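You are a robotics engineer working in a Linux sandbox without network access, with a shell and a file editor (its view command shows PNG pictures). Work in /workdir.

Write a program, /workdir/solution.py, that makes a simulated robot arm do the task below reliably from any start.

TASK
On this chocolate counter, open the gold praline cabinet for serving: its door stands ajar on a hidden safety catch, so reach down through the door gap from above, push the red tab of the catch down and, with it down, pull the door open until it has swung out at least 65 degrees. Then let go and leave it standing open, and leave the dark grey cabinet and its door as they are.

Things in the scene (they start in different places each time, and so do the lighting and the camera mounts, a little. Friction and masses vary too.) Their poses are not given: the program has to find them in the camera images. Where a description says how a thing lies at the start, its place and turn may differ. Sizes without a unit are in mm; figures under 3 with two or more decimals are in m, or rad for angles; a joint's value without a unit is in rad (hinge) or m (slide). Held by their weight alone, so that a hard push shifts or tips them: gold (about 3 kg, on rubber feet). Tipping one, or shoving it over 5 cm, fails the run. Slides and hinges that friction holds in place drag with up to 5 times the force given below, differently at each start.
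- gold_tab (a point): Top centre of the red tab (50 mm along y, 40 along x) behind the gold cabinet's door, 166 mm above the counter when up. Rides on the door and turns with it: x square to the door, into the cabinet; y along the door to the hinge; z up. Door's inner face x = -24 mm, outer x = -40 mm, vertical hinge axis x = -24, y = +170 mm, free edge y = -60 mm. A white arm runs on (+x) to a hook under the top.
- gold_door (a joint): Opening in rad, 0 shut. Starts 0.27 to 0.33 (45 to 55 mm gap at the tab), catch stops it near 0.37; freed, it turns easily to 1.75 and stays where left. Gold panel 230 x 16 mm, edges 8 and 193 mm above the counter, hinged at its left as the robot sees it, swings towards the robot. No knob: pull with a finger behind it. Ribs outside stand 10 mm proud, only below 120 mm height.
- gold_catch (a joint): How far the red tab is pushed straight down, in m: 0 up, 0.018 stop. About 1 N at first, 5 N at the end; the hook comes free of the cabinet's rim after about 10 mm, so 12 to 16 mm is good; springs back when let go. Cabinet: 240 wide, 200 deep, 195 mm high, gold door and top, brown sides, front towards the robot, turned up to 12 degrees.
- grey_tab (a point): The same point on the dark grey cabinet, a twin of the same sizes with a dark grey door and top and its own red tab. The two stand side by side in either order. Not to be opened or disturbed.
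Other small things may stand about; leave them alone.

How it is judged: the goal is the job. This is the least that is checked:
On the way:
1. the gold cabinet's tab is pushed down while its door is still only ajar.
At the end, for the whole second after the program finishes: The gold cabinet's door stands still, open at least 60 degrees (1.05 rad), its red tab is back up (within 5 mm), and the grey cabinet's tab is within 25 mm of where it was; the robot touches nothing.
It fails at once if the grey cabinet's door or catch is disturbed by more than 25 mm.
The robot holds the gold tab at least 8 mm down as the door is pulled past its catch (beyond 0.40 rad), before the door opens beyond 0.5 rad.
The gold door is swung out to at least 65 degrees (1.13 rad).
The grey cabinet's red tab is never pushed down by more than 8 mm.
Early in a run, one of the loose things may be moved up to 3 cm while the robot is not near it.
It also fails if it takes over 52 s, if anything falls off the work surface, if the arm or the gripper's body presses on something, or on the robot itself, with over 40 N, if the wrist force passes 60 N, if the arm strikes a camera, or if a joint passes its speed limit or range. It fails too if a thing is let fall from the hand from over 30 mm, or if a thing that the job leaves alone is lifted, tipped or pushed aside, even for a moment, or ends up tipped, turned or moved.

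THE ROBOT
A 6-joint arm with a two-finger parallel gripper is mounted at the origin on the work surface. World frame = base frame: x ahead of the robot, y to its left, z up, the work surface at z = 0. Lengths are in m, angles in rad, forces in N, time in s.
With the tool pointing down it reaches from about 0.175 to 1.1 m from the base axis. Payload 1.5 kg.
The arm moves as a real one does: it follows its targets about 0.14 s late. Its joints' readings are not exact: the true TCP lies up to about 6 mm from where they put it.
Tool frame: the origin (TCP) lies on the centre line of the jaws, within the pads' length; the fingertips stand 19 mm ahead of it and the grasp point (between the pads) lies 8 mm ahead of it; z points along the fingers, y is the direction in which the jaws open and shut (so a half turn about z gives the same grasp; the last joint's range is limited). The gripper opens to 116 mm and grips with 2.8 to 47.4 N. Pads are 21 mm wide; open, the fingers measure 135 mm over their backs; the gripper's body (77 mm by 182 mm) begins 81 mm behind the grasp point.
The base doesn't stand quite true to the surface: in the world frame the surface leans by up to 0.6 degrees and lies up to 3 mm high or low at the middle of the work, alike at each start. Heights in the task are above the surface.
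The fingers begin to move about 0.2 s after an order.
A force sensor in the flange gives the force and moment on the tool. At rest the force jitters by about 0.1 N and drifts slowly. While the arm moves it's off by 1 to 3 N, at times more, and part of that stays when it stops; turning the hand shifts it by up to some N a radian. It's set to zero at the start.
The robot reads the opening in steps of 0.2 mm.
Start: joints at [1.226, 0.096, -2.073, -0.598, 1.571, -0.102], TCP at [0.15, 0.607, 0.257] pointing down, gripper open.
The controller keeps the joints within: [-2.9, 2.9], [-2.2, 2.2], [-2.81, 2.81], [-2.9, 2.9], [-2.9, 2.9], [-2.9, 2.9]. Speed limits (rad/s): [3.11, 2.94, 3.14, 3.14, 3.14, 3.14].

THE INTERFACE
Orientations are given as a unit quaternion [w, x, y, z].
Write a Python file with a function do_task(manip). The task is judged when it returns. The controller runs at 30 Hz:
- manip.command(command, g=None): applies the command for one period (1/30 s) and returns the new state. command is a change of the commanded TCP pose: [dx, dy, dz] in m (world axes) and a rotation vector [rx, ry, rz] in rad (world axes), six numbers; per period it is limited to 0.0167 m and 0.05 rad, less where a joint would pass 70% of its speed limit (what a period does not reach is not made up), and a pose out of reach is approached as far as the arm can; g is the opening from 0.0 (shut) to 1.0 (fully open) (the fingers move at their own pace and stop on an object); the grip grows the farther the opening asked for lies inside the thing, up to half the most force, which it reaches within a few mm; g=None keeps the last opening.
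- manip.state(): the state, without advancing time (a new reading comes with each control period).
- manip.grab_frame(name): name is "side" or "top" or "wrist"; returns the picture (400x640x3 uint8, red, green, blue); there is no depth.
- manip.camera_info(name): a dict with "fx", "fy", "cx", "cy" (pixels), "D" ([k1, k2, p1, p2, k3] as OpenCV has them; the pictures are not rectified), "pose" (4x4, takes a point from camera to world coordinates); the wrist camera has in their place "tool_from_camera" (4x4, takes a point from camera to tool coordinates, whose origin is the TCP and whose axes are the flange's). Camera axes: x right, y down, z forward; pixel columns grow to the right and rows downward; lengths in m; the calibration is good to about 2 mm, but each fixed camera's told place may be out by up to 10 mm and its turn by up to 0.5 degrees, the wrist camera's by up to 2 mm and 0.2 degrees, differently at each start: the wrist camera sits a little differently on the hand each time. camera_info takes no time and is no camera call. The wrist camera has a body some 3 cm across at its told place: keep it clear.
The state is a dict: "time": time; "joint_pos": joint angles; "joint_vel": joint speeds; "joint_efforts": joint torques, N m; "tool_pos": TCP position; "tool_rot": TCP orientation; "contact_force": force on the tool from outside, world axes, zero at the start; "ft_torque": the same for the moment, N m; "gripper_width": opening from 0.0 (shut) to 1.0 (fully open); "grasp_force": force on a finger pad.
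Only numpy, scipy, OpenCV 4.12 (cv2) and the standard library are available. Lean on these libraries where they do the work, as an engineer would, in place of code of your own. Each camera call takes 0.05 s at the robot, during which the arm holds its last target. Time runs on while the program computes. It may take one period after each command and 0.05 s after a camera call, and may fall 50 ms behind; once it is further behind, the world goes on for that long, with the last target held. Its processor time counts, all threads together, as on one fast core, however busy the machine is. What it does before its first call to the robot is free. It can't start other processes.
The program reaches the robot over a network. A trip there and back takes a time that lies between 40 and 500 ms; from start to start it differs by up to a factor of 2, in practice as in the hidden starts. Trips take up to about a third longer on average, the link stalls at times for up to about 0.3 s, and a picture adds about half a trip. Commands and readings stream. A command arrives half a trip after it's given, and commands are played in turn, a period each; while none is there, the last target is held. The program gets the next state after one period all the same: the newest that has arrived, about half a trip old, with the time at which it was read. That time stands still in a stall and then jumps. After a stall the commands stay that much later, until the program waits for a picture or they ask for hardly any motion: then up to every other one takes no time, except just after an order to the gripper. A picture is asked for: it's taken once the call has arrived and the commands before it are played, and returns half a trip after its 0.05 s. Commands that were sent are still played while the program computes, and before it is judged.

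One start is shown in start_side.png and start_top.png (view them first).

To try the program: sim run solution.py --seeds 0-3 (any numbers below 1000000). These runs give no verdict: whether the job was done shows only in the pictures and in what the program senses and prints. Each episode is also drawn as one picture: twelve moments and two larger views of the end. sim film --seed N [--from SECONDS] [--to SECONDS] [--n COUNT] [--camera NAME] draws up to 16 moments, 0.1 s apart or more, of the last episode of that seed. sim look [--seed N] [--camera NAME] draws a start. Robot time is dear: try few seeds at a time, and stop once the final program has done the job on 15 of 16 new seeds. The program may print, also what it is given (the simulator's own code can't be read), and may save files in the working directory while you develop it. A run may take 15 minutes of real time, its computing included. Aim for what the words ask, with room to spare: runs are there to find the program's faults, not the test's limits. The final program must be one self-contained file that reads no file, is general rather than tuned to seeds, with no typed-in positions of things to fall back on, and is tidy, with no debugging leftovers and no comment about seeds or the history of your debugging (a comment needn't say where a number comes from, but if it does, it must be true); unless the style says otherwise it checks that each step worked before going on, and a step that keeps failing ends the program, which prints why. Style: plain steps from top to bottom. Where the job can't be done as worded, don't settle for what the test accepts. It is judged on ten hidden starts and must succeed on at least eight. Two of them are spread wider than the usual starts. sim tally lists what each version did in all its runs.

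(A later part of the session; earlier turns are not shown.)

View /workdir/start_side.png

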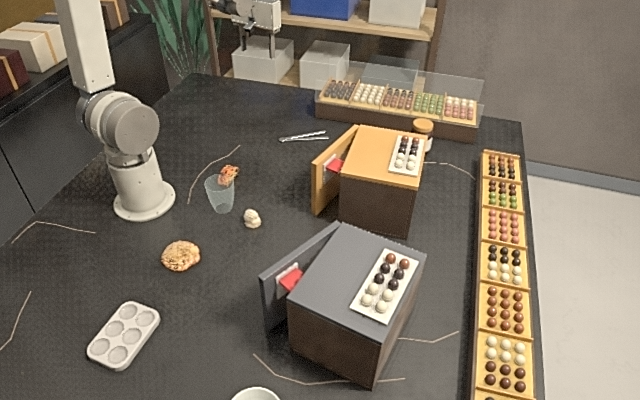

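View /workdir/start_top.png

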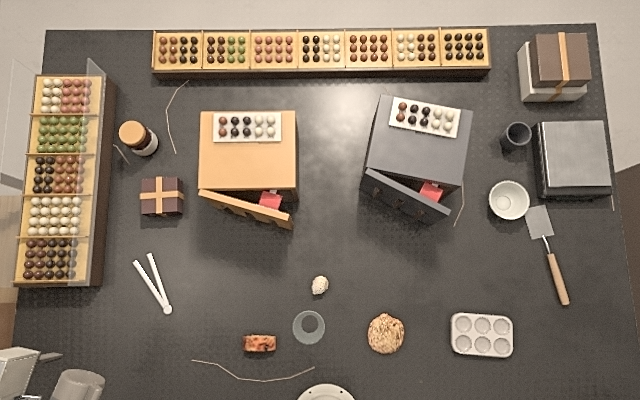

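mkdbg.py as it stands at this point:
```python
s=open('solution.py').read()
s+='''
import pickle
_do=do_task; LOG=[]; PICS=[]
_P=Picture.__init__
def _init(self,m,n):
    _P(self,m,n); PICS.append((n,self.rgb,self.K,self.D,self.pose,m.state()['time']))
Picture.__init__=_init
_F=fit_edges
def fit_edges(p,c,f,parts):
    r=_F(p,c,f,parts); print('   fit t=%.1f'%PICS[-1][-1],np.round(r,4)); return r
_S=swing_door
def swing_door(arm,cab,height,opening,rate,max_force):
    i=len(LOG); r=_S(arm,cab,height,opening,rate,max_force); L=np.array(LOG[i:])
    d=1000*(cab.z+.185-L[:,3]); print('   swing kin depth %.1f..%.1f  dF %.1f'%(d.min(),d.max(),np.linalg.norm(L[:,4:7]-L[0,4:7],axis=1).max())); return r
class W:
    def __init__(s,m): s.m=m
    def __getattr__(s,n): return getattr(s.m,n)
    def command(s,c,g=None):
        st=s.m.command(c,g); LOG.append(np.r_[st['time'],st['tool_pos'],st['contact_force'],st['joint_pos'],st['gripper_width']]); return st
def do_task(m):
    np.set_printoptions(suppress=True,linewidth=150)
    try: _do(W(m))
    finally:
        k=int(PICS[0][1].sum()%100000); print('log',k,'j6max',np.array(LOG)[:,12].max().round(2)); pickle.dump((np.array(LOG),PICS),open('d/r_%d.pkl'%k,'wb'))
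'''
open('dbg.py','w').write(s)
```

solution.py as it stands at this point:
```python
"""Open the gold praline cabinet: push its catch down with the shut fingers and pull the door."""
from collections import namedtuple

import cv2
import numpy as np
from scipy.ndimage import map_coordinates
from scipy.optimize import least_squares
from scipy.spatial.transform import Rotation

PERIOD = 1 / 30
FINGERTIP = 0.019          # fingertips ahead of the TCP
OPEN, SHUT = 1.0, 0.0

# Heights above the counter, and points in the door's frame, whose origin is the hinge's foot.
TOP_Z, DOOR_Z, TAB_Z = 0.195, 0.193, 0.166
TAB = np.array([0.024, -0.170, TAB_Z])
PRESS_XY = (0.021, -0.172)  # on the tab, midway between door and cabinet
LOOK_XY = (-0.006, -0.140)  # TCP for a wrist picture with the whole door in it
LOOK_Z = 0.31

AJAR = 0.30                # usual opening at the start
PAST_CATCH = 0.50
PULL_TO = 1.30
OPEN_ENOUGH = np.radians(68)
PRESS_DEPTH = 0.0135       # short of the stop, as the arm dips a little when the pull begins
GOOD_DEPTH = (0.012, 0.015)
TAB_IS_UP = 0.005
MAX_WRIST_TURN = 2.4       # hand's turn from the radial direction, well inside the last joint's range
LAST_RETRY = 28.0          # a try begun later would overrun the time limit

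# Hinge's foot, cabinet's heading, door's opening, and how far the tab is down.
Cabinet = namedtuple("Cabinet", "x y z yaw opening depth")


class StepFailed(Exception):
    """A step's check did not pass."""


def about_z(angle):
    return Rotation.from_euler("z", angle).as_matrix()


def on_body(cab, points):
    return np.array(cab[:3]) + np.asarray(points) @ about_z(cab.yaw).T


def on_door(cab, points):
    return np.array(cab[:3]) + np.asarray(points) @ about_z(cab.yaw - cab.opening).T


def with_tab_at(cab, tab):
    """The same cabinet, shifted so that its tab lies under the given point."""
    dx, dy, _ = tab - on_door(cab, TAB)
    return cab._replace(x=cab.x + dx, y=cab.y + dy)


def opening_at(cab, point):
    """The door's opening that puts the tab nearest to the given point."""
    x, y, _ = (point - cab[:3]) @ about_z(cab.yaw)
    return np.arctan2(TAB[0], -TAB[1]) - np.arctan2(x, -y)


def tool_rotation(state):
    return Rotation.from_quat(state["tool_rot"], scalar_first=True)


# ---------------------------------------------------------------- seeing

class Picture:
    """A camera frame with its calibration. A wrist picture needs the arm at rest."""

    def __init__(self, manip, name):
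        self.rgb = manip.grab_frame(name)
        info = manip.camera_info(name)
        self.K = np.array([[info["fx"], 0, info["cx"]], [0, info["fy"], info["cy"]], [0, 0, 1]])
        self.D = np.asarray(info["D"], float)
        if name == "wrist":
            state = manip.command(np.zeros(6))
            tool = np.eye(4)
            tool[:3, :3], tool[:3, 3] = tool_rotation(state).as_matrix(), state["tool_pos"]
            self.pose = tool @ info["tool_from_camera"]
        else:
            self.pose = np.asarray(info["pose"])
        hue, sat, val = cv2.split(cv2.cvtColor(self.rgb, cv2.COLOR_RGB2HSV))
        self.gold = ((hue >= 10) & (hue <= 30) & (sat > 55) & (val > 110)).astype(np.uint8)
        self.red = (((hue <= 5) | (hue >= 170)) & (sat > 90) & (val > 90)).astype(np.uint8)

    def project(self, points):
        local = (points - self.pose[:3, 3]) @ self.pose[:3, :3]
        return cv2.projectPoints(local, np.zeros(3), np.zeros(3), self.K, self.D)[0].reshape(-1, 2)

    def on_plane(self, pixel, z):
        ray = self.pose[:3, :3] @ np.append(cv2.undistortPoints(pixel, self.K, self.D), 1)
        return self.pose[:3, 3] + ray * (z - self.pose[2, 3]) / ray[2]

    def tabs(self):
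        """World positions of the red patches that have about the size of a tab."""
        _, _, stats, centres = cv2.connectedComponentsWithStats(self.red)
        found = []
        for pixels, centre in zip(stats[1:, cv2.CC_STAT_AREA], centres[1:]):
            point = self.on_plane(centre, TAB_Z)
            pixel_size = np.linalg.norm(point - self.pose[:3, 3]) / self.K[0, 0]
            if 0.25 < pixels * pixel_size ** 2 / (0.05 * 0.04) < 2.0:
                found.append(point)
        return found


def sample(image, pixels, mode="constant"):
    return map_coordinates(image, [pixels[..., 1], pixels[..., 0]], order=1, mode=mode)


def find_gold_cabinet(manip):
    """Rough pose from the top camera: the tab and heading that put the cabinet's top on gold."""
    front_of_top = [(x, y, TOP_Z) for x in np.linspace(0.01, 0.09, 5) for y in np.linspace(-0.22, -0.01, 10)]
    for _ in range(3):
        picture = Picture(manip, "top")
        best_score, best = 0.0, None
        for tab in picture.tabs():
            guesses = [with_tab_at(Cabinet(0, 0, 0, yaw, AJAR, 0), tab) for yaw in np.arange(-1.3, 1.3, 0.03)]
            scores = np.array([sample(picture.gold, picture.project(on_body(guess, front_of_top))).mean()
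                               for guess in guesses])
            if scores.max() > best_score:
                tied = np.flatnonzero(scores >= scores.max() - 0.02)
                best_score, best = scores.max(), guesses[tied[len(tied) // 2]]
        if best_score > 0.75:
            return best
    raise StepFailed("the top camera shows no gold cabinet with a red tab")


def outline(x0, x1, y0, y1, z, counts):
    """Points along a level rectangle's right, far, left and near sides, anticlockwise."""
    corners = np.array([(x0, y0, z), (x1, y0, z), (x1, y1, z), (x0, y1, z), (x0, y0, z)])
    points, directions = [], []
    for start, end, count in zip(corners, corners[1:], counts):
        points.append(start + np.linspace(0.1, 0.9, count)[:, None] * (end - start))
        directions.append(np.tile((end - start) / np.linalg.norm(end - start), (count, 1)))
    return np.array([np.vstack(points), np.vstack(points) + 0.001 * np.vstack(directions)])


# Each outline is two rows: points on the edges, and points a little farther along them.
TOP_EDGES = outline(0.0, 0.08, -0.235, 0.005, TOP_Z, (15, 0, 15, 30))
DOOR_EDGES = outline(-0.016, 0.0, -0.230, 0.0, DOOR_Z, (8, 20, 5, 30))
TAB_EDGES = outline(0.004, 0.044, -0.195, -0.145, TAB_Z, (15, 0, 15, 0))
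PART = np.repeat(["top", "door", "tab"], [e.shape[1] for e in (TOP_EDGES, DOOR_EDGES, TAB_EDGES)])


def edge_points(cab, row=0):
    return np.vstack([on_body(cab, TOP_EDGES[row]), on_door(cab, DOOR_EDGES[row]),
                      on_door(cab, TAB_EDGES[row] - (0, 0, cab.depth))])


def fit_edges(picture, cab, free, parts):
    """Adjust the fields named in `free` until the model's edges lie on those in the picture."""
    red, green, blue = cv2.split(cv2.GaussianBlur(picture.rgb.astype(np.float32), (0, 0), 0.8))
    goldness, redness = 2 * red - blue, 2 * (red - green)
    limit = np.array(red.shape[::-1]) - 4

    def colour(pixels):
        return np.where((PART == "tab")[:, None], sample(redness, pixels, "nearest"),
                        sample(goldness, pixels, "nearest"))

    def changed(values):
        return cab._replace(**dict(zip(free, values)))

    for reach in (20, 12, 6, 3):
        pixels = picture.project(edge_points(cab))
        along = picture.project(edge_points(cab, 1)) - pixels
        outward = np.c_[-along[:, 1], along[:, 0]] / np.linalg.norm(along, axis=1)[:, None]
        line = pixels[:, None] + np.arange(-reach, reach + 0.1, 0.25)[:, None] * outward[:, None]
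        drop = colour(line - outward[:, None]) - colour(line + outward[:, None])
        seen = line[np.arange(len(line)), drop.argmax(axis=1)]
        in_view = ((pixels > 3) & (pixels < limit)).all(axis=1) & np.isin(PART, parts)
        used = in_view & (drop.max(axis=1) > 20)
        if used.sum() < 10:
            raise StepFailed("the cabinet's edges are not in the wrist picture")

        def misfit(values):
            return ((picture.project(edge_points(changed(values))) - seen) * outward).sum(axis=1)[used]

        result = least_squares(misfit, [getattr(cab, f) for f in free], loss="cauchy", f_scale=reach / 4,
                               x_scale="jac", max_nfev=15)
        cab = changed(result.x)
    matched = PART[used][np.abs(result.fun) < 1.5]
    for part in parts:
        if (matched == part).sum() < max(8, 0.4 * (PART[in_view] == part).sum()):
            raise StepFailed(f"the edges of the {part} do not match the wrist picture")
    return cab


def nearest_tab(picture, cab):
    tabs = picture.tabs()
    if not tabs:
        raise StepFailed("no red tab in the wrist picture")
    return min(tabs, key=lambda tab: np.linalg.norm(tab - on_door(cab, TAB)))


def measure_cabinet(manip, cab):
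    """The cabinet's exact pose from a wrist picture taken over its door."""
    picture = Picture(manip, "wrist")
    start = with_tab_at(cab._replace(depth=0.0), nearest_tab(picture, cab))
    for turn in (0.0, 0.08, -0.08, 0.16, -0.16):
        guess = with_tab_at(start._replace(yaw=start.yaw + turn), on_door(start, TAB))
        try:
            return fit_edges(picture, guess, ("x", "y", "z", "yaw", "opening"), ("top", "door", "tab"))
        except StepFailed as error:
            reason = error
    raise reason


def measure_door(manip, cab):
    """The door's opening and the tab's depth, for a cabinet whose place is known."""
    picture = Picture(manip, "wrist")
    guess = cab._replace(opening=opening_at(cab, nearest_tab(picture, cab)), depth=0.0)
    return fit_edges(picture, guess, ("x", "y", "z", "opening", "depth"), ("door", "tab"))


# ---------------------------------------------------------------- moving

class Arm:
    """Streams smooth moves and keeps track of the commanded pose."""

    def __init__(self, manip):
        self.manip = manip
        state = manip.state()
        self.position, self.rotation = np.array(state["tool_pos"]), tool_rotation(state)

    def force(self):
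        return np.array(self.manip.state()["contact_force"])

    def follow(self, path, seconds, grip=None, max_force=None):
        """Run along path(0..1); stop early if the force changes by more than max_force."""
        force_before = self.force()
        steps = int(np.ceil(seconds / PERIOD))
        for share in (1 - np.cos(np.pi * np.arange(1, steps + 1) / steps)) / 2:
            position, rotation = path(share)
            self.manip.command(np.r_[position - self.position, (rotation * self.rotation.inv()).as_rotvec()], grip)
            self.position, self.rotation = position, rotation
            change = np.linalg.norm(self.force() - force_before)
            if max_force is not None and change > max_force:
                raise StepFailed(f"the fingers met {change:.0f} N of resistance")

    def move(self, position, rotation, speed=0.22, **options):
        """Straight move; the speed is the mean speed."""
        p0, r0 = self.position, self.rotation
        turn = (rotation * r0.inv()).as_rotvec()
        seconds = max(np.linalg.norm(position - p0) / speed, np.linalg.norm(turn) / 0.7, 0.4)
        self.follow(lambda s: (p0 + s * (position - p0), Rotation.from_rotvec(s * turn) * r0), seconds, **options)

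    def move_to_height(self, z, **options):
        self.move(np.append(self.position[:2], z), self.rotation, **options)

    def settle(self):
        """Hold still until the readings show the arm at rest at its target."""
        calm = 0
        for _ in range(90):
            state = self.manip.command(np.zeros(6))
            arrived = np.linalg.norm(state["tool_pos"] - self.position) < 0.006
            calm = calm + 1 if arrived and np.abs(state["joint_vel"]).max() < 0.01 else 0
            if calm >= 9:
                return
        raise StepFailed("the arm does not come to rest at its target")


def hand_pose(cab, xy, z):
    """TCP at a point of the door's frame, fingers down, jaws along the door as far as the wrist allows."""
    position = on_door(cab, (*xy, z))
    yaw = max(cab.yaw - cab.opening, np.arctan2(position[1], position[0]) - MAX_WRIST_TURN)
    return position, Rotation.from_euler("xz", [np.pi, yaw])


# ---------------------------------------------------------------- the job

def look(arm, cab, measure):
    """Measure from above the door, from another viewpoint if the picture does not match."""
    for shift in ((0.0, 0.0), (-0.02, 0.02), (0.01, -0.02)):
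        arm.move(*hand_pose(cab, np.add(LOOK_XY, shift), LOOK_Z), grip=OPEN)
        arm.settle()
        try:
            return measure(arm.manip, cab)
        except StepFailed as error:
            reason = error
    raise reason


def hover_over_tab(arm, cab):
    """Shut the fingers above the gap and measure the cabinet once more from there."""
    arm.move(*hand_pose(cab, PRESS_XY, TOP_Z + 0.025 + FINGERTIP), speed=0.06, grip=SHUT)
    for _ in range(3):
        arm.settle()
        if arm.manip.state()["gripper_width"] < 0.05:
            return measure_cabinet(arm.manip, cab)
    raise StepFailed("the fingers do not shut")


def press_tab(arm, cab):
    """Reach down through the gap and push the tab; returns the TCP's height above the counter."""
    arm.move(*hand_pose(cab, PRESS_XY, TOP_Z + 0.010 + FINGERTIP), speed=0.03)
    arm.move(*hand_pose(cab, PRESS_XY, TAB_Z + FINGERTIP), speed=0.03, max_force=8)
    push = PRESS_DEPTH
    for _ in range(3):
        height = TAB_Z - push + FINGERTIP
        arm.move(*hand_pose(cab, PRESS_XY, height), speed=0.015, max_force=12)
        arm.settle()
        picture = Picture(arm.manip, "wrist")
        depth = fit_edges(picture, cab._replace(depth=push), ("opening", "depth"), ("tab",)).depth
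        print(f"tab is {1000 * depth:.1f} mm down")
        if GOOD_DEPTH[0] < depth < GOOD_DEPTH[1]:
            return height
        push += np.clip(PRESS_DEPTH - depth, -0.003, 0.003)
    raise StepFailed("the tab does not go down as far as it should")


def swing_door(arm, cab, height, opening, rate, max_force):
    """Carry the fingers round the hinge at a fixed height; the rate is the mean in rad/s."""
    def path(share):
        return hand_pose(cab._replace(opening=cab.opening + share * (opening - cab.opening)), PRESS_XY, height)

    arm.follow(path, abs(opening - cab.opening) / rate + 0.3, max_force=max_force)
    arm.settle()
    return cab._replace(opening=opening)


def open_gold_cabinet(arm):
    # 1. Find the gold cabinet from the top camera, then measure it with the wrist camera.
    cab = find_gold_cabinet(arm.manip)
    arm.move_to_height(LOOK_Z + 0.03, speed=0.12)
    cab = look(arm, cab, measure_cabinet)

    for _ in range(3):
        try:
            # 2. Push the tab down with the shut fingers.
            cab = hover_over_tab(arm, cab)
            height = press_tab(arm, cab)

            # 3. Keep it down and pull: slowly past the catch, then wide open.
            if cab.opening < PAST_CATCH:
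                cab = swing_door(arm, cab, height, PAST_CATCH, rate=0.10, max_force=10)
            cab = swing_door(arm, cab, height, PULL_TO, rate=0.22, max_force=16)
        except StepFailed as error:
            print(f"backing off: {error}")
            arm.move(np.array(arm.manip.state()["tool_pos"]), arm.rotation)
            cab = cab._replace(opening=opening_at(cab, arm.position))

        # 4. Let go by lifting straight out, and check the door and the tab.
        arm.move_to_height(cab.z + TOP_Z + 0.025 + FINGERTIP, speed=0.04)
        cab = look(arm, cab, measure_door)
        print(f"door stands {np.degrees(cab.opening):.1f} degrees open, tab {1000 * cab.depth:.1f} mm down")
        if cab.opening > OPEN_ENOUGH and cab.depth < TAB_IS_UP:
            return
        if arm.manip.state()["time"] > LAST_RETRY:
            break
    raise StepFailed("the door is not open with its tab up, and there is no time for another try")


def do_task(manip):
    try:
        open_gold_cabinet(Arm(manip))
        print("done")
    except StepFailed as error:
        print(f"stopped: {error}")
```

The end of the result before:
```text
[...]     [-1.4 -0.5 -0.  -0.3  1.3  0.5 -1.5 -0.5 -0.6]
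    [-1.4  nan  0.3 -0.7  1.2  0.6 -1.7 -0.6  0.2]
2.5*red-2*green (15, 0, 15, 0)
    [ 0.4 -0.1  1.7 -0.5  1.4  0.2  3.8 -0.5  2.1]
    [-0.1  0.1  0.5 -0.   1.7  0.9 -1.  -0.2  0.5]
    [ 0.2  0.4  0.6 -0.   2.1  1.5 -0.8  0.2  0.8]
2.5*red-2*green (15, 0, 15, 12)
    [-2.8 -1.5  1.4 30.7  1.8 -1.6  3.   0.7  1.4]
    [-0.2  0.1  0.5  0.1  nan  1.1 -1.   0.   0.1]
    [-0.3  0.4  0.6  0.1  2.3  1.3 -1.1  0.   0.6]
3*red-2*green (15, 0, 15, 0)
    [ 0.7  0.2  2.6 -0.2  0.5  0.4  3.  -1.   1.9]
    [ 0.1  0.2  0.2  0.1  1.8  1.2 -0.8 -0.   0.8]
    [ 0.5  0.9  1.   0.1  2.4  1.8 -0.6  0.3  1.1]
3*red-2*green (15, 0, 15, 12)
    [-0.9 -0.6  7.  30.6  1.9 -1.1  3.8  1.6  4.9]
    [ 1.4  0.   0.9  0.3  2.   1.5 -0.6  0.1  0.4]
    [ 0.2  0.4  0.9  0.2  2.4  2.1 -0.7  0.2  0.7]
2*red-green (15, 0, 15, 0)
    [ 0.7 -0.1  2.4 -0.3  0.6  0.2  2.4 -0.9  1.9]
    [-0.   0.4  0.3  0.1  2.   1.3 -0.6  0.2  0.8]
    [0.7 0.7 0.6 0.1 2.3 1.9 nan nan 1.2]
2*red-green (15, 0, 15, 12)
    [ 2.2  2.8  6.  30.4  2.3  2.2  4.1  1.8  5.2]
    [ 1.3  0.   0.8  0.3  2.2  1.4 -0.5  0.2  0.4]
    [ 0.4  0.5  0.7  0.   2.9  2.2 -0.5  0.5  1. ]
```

```bash
cd /workdir; sed -i 's/2 \* (red - green)/2.5 * red - 2 * green/' solution.py; python3 mkdbg.py
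cat dbg.py > fault.py; cat >> fault.py <<'E'
_PT=press_tab; N=[0]
def press_tab(arm,cab):
    h=_PT(arm,cab); N[0]+=1
    if N[0]==1: h+=0.010; arm.move(*hand_pose(cab,PRESS_XY,h)); arm.settle()
    return h
E
sim run fault.py --seeds 9
```

```text
seed 9: ran (35.28 s)
  peaks (forces smoothed over 0.04 s; joint_speed as a share of its limit): {'wrist_N': 8.29, 'joint_speed': 0.25}
  printed:
       fit t=5.9 [ 0.6648 -0.064   0.0041 -0.0391  0.2961  0.    ]
       fit t=8.1 [ 0.6646 -0.0637  0.003  -0.0398  0.2964  0.    ]
       fit t=11.6 [ 0.6646 -0.0637  0.003  -0.0398  0.2908  0.0121]
    tab is 12.1 mm down
    backing off: the fingers met 11 N of resistance
       fit t=17.7 [ 0.6624 -0.0619  0.0034 -0.0398  0.3717 -0.0008]
    door stands 21.3 degrees open, tab -0.8 mm down
       fit t=19.9 [ 0.6628 -0.0623  0.0036 -0.0507  0.3601  0.    ]
       fit t=23.5 [ 0.6628 -0.0623  0.0036 -0.0507  0.3482  0.0123]
    tab is 12.3 mm down
       swing kin depth 12.5..16.0  dF 5.0
       swing kin depth 12.5..13.3  dF 7.3
       fit t=33.9 [ 0.6616 -0.0603  0.0032 -0.0507  1.2924  0.0025]
    door stands 74.1 degrees open, tab 2.5 mm down
    done
    log 54005 j6max 1.07
seed 9 drawn, picture: /workdir/pics/film_14_9.png
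1 run
```

```bash
cd /workdir; sim run solution.py --seeds 100-107
```

```text
seed 100: ran (22.29 s)
  peaks (forces smoothed over 0.04 s; joint_speed as a share of its limit): {'wrist_N': 5.53, 'joint_speed': 0.2}
  printed:
    tab is 12.7 mm down
    door stands 73.7 degrees open, tab 2.4 mm down
    done
seed 101: ran (23.03 s)
  peaks (forces smoothed over 0.04 s; joint_speed as a share of its limit): {'wrist_N': 6.12, 'joint_speed': 0.31}
  printed:
    tab is 12.4 mm down
    door stands 74.0 degrees open, tab 1.0 mm down
    done
seed 102: ran (23.67 s)
  peaks (forces smoothed over 0.04 s; joint_speed as a share of its limit): {'wrist_N': 8.16, 'joint_speed': 0.33}
  printed:
    tab is 14.8 mm down
    door stands 74.8 degrees open, tab 0.9 mm down
    done
seed 103: ran (23.12 s)
  peaks (forces smoothed over 0.04 s; joint_speed as a share of its limit): {'wrist_N': 5.75, 'joint_speed': 0.25}
  printed:
    tab is 13.3 mm down
    door stands 74.2 degrees open, tab 1.3 mm down
    done
seed 104: ran (21.34 s)
  peaks (forces smoothed over 0.04 s; joint_speed as a share of its limit): {'wrist_N': 6.47, 'joint_speed': 0.21}
  printed:
    tab is 12.5 mm down
    door stands 73.8 degrees open, tab 0.8 mm down
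    done
seed 105: ran (23.75 s)
  peaks (forces smoothed over 0.04 s; joint_speed as a share of its limit): {'wrist_N': 6.46, 'joint_speed': 0.2}
  printed:
    tab is 11.9 mm down
    tab is 14.1 mm down
    door stands 73.3 degrees open, tab -0.2 mm down
    done
seed 106: ran (23.42 s)
  peaks (forces smoothed over 0.04 s; joint_speed as a share of its limit): {'wrist_N': 6.64, 'joint_speed': 0.28}
  printed:
    tab is 12.2 mm down
    door stands 75.0 degrees open, tab 1.0 mm down
    done
seed 107: ran (21.5 s)
  peaks (forces smoothed over 0.04 s; joint_speed as a share of its limit): {'wrist_N': 7.16, 'joint_speed': 0.21}
  printed:
    tab is 14.1 mm down
    door stands 73.5 degrees open, tab 3.6 mm down
    done
seed 100 drawn, picture: /workdir/pics/film_22_100.png
seed 101 drawn, picture: /workdir/pics/film_22_101.png
seed 102 drawn, picture: /workdir/pics/film_22_102.png
seed 103 drawn, picture: /workdir/pics/film_22_103.png
seed 104 drawn, picture: /workdir/pics/film_22_104.png
seed 105 drawn, picture: /workdir/pics/film_22_105.png
seed 106 drawn, picture: /workdir/pics/film_22_106.png
seed 107 drawn, picture: /workdir/pics/film_22_107.png
8 run
```

```bash
cd /workdir; cat > ends.py <<'E'
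import cv2,numpy as np,sys,glob
I=[cv2.imread(glob.glob(f'pics/film_*_{s}.png')[-1])[675:] for s in sys.argv[1:]]
I=[cv2.resize(i,None,fx=.8,fy=.8,interpolation=cv2.INTER_AREA) for i in I]
cv2.imwrite('m.png',np.vstack([np.hstack(I[k:k+2]) for k in range(0,len(I),2)]))
E
python3 ends.py $(seq 100 107)
```

View /workdir/m.png

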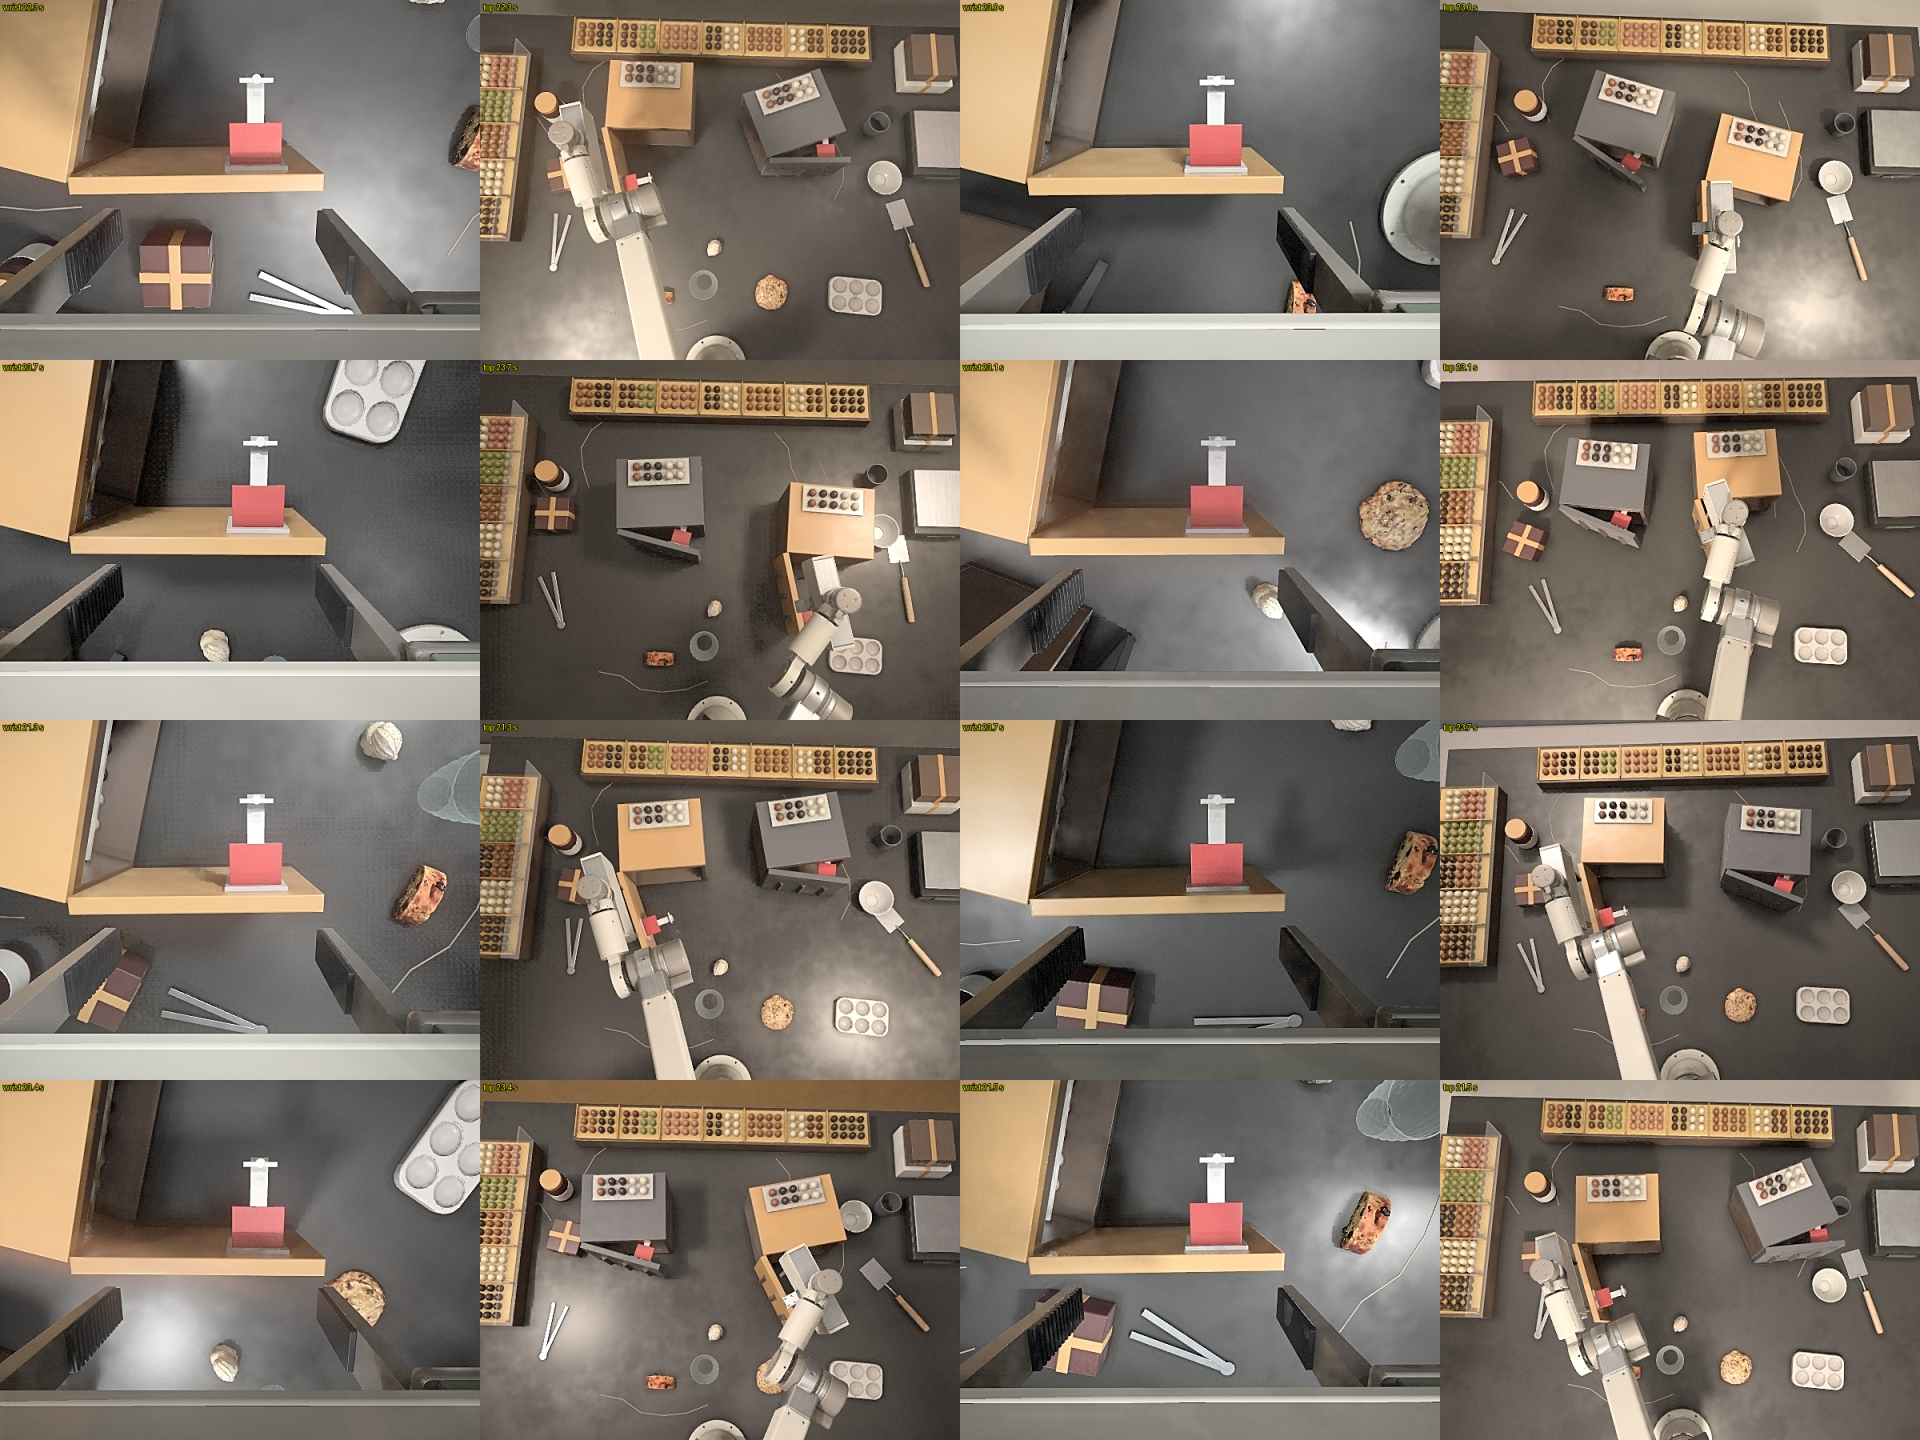

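```bash
cd /workdir; a=$(sim look --seed 101 --camera top | cut -d' ' -f2); b=$(sim look --seed 102 --camera top| cut -d' ' -f2); python3 -c "
import cv2,numpy as np
cv2.imwrite('m2.png',np.hstack([cv2.imread('$a'),cv2.imread('$b')]))"; sim run solution.py --seeds 108-115; python3 ends.py $(seq 108 115)
```

View /workdir/m2.png

View /workdir/m.png

```text
seed 108: ran (21.92 s)
  peaks (forces smoothed over 0.04 s; joint_speed as a share of its limit): {'wrist_N': 7.16, 'joint_speed': 0.21}
  printed:
    tab is 13.5 mm down
    door stands 73.7 degrees open, tab -0.2 mm down
    done
seed 109: ran (23.17 s)
  peaks (forces smoothed over 0.04 s; joint_speed as a share of its limit): {'wrist_N': 6.51, 'joint_speed': 0.27}
  printed:
    tab is 13.0 mm down
    door stands 74.1 degrees open, tab 0.8 mm down
    done
seed 110: ran (23.91 s)
  peaks (forces smoothed over 0.04 s; joint_speed as a share of its limit): {'wrist_N': 6.09, 'joint_speed': 0.23}
  printed:
    tab is 11.5 mm down
    tab is 14.0 mm down
    door stands 73.9 degrees open, tab 1.1 mm down
    done
seed 111: ran (22.22 s)
  peaks (forces smoothed over 0.04 s; joint_speed as a share of its limit): {'wrist_N': 5.65, 'joint_speed': 0.21}
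  printed:
    tab is 13.3 mm down
    door stands 74.0 degrees open, tab 0.1 mm down
    done
seed 112: ran (22.26 s)
  peaks (forces smoothed over 0.04 s; joint_speed as a share of its limit): {'wrist_N': 5.79, 'joint_speed': 0.21}
  printed:
    tab is 12.6 mm down
    door stands 73.6 degrees open, tab -0.6 mm down
    done
seed 113: ran (22.42 s)
  peaks (forces smoothed over 0.04 s; joint_speed as a share of its limit): {'wrist_N': 7.26, 'joint_speed': 0.24}
  printed:
    tab is 12.7 mm down
    door stands 74.1 degrees open, tab 2.1 mm down
    done
seed 114: ran (23.95 s)
  peaks (forces smoothed over 0.04 s; joint_speed as a share of its limit): {'wrist_N': 7.43, 'joint_speed': 0.3}
  printed:
    tab is 15.0 mm down
    door stands 74.6 degrees open, tab 0.3 mm down
    done
seed 115: ran (25.14 s)
  peaks (forces smoothed over 0.04 s; joint_speed as a share of its limit): {'wrist_N': 6.1, 'joint_speed': 0.33}
  printed:
    tab is 15.6 mm down
    tab is 13.5 mm down
    door stands 75.2 degrees open, tab -0.0 mm down
    done
seed 108 drawn, picture: /workdir/pics/film_30_108.png
seed 109 drawn, picture: /workdir/pics/film_30_109.png
seed 110 drawn, picture: /workdir/pics/film_30_110.png
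seed 111 drawn, picture: /workdir/pics/film_30_111.png
seed 112 drawn, picture: /workdir/pics/film_30_112.png
seed 113 drawn, picture: /workdir/pics/film_30_113.png
seed 114 drawn, picture: /workdir/pics/film_30_114.png
seed 115 drawn, picture: /workdir/pics/film_30_115.png
8 run
```

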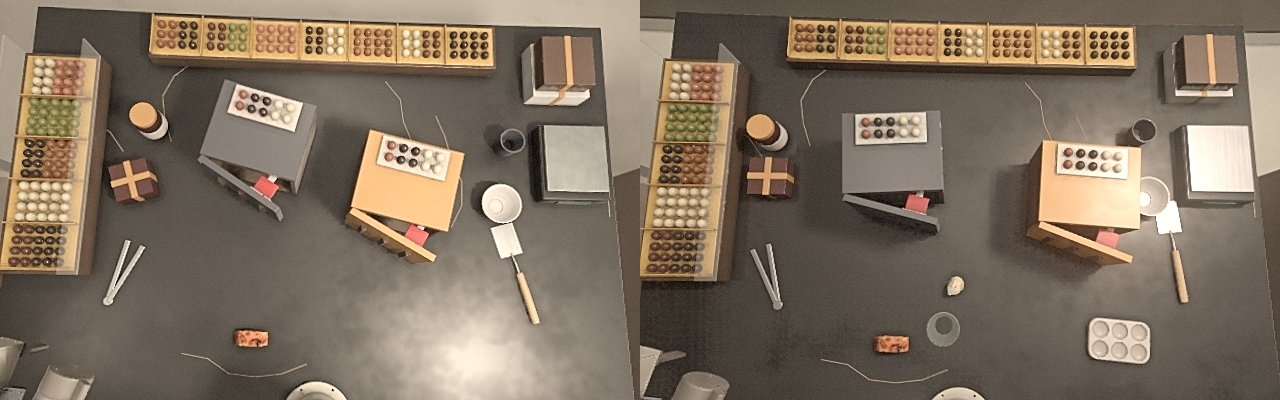

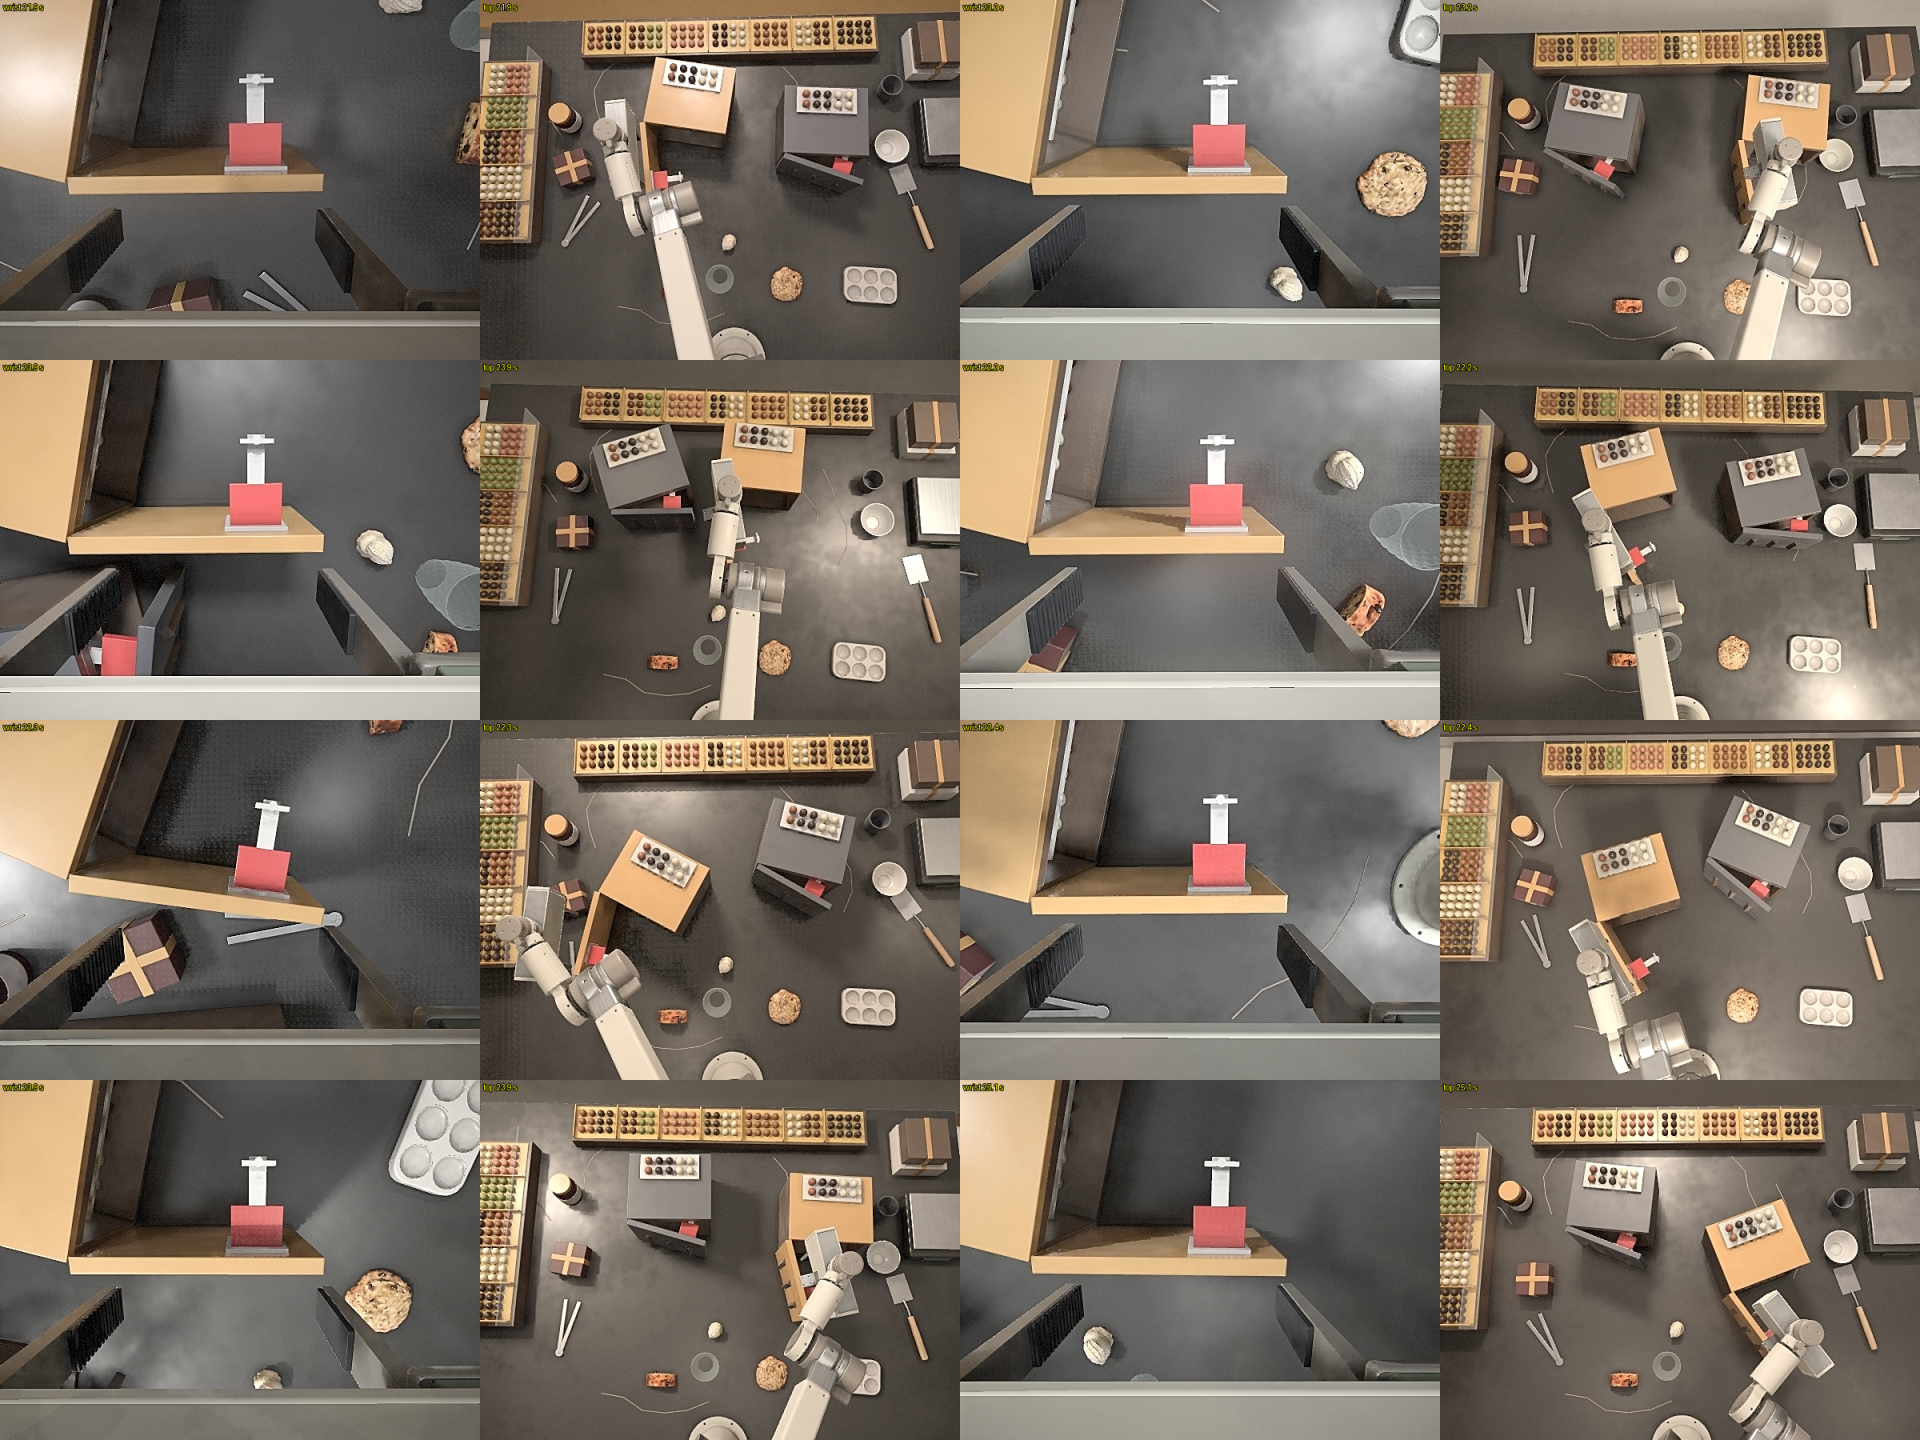

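```bash
cd /workdir; sim tally; rm -rf d __pycache__ base.py probe.py fit.py t.py off*.py dbg.py mkdbg.py fault.py show.py ends.py m.png m2.png; ls; sed -n '1,36p;195,345p' solution.py
```

```text
version 1, probe.py: 1 runs, on seeds 0; peak wrist force 0 N, highest fall 0 mm, largest shift of a thing to be left alone 0 mm
version 2, probe.py: 3 runs, on seeds 0-2; peak wrist force 1 N, highest fall 0 mm, largest shift of a thing to be left alone 0 mm
version 3, dbg.py: 3 runs, on seeds 0-2; peak wrist force 7 N, highest fall 0 mm, largest shift of a thing to be left alone 0 mm
version 4, dbg.py: 6 runs, on seeds 3-8; peak wrist force 7 N, highest fall 0 mm, largest shift of a thing to be left alone 0 mm
version 5, fault.py: 1 runs, on seeds 9; peak wrist force 8 N, highest fall 0 mm, largest shift of a thing to be left alone 0 mm
version 6, solution.py as it stands: 16 runs, on seeds 100-115; peak wrist force 8 N, highest fall 0 mm, largest shift of a thing to be left alone 0 mm
pics
solution.py
start_side.png
start_top.png
"""Open the gold praline cabinet: push its catch down with the shut fingers and pull the door."""
from collections import namedtuple

import cv2
import numpy as np
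from scipy.ndimage import map_coordinates
from scipy.optimize import least_squares
from scipy.spatial.transform import Rotation

PERIOD = 1 / 30
FINGERTIP = 0.019          # fingertips ahead of the TCP
OPEN, SHUT = 1.0, 0.0

# Heights above the counter, and points in the door's frame, whose origin is the hinge's foot.
TOP_Z, DOOR_Z, TAB_Z = 0.195, 0.193, 0.166
TAB = np.array([0.024, -0.170, TAB_Z])
PRESS_XY = (0.021, -0.172)  # on the tab, midway between door and cabinet
LOOK_XY = (-0.006, -0.140)  # TCP for a wrist picture with the whole door in it
LOOK_Z = 0.31

AJAR = 0.30                # usual opening at the start
PAST_CATCH = 0.50
PULL_TO = 1.30
OPEN_ENOUGH = np.radians(68)
PRESS_DEPTH = 0.0135       # short of the stop, as the arm dips a little when the pull begins
GOOD_DEPTH = (0.012, 0.015)
TAB_IS_UP = 0.005
MAX_WRIST_TURN = 2.4       # hand's turn from the radial direction, well inside the last joint's range
LAST_RETRY = 28.0          # a try begun later would overrun the time limit

# Hinge's foot, cabinet's heading, door's opening, and how far the tab is down.
Cabinet = namedtuple("Cabinet", "x y z yaw opening depth")


class StepFailed(Exception):
    """A step's check did not pass."""


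def measure_cabinet(manip, cab):
    """The cabinet's exact pose from a wrist picture taken over its door."""
    picture = Picture(manip, "wrist")
    start = with_tab_at(cab._replace(depth=0.0), nearest_tab(picture, cab))
    for turn in (0.0, 0.08, -0.08, 0.16, -0.16):
        guess = with_tab_at(start._replace(yaw=start.yaw + turn), on_door(start, TAB))
        try:
            return fit_edges(picture, guess, ("x", "y", "z", "yaw", "opening"), ("top", "door", "tab"))
        except StepFailed as error:
            reason = error
    raise reason


def measure_door(manip, cab):
    """The door's opening and the tab's depth, for a cabinet whose place is known."""
    picture = Picture(manip, "wrist")
    guess = cab._replace(opening=opening_at(cab, nearest_tab(picture, cab)), depth=0.0)
    return fit_edges(picture, guess, ("x", "y", "z", "opening", "depth"), ("door", "tab"))


# ---------------------------------------------------------------- moving

class Arm:
    """Streams smooth moves and keeps track of the commanded pose."""

    def __init__(self, manip):
        self.manip = manip
        state = manip.state()
        self.position, self.rotation = np.array(state["tool_pos"]), tool_rotation(state)

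    def force(self):
        return np.array(self.manip.state()["contact_force"])

    def follow(self, path, seconds, grip=None, max_force=None):
        """Run along path(0..1); stop early if the force changes by more than max_force."""
        force_before = self.force()
        steps = int(np.ceil(seconds / PERIOD))
        for share in (1 - np.cos(np.pi * np.arange(1, steps + 1) / steps)) / 2:
            position, rotation = path(share)
            self.manip.command(np.r_[position - self.position, (rotation * self.rotation.inv()).as_rotvec()], grip)
            self.position, self.rotation = position, rotation
            change = np.linalg.norm(self.force() - force_before)
            if max_force is not None and change > max_force:
                raise StepFailed(f"the fingers met {change:.0f} N of resistance")

    def move(self, position, rotation, speed=0.22, **options):
        """Straight move; the speed is the mean speed."""
        p0, r0 = self.position, self.rotation
        turn = (rotation * r0.inv()).as_rotvec()
        seconds = max(np.linalg.norm(position - p0) / speed, np.linalg.norm(turn) / 0.7, 0.4)
        self.follow(lambda s: (p0 + s * (position - p0), Rotation.from_rotvec(s * turn) * r0), seconds, **options)

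    def move_to_height(self, z, **options):
        self.move(np.append(self.position[:2], z), self.rotation, **options)

    def settle(self):
        """Hold still until the readings show the arm at rest at its target."""
        calm = 0
        for _ in range(90):
            state = self.manip.command(np.zeros(6))
            arrived = np.linalg.norm(state["tool_pos"] - self.position) < 0.006
            calm = calm + 1 if arrived and np.abs(state["joint_vel"]).max() < 0.01 else 0
            if calm >= 9:
                return
        raise StepFailed("the arm does not come to rest at its target")


def hand_pose(cab, xy, z):
    """TCP at a point of the door's frame, fingers down, jaws along the door as far as the wrist allows."""
    position = on_door(cab, (*xy, z))
    yaw = max(cab.yaw - cab.opening, np.arctan2(position[1], position[0]) - MAX_WRIST_TURN)
    return position, Rotation.from_euler("xz", [np.pi, yaw])


# ---------------------------------------------------------------- the job

def look(arm, cab, measure):
    """Measure from above the door, from another viewpoint if the picture does not match."""
    for shift in ((0.0, 0.0), (-0.02, 0.02), (0.01, -0.02)):
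        arm.move(*hand_pose(cab, np.add(LOOK_XY, shift), LOOK_Z), grip=OPEN)
        arm.settle()
        try:
            return measure(arm.manip, cab)
        except StepFailed as error:
            reason = error
    raise reason


def hover_over_tab(arm, cab):
    """Shut the fingers above the gap and measure the cabinet once more from there."""
    arm.move(*hand_pose(cab, PRESS_XY, TOP_Z + 0.025 + FINGERTIP), speed=0.06, grip=SHUT)
    for _ in range(3):
        arm.settle()
        if arm.manip.state()["gripper_width"] < 0.05:
            return measure_cabinet(arm.manip, cab)
    raise StepFailed("the fingers do not shut")


def press_tab(arm, cab):
    """Reach down through the gap and push the tab; returns the TCP's height above the counter."""
    arm.move(*hand_pose(cab, PRESS_XY, TOP_Z + 0.010 + FINGERTIP), speed=0.03)
    arm.move(*hand_pose(cab, PRESS_XY, TAB_Z + FINGERTIP), speed=0.03, max_force=8)
    push = PRESS_DEPTH
    for _ in range(3):
        height = TAB_Z - push + FINGERTIP
        arm.move(*hand_pose(cab, PRESS_XY, height), speed=0.015, max_force=12)
        arm.settle()
        picture = Picture(arm.manip, "wrist")
        depth = fit_edges(picture, cab._replace(depth=push), ("opening", "depth"), ("tab",)).depth
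        print(f"tab is {1000 * depth:.1f} mm down")
        if GOOD_DEPTH[0] < depth < GOOD_DEPTH[1]:
            return height
        push += np.clip(PRESS_DEPTH - depth, -0.003, 0.003)
    raise StepFailed("the tab does not go down as far as it should")


def swing_door(arm, cab, height, opening, rate, max_force):
    """Carry the fingers round the hinge at a fixed height; the rate is the mean in rad/s."""
    def path(share):
        return hand_pose(cab._replace(opening=cab.opening + share * (opening - cab.opening)), PRESS_XY, height)

    arm.follow(path, abs(opening - cab.opening) / rate + 0.3, max_force=max_force)
    arm.settle()
    return cab._replace(opening=opening)


def open_gold_cabinet(arm):
    # 1. Find the gold cabinet from the top camera, then measure it with the wrist camera.
    cab = find_gold_cabinet(arm.manip)
    arm.move_to_height(LOOK_Z + 0.03, speed=0.12)
    cab = look(arm, cab, measure_cabinet)

    for _ in range(3):
        try:
            # 2. Push the tab down with the shut fingers.
            cab = hover_over_tab(arm, cab)
            height = press_tab(arm, cab)

            # 3. Keep it down and pull: slowly past the catch, then wide open.
            if cab.opening < PAST_CATCH:
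                cab = swing_door(arm, cab, height, PAST_CATCH, rate=0.10, max_force=10)
            cab = swing_door(arm, cab, height, PULL_TO, rate=0.22, max_force=16)
        except StepFailed as error:
            print(f"backing off: {error}")
            arm.move(np.array(arm.manip.state()["tool_pos"]), arm.rotation)
            cab = cab._replace(opening=opening_at(cab, arm.position))

        # 4. Let go by lifting straight out, and check the door and the tab.
        arm.move_to_height(cab.z + TOP_Z + 0.025 + FINGERTIP, speed=0.04)
```

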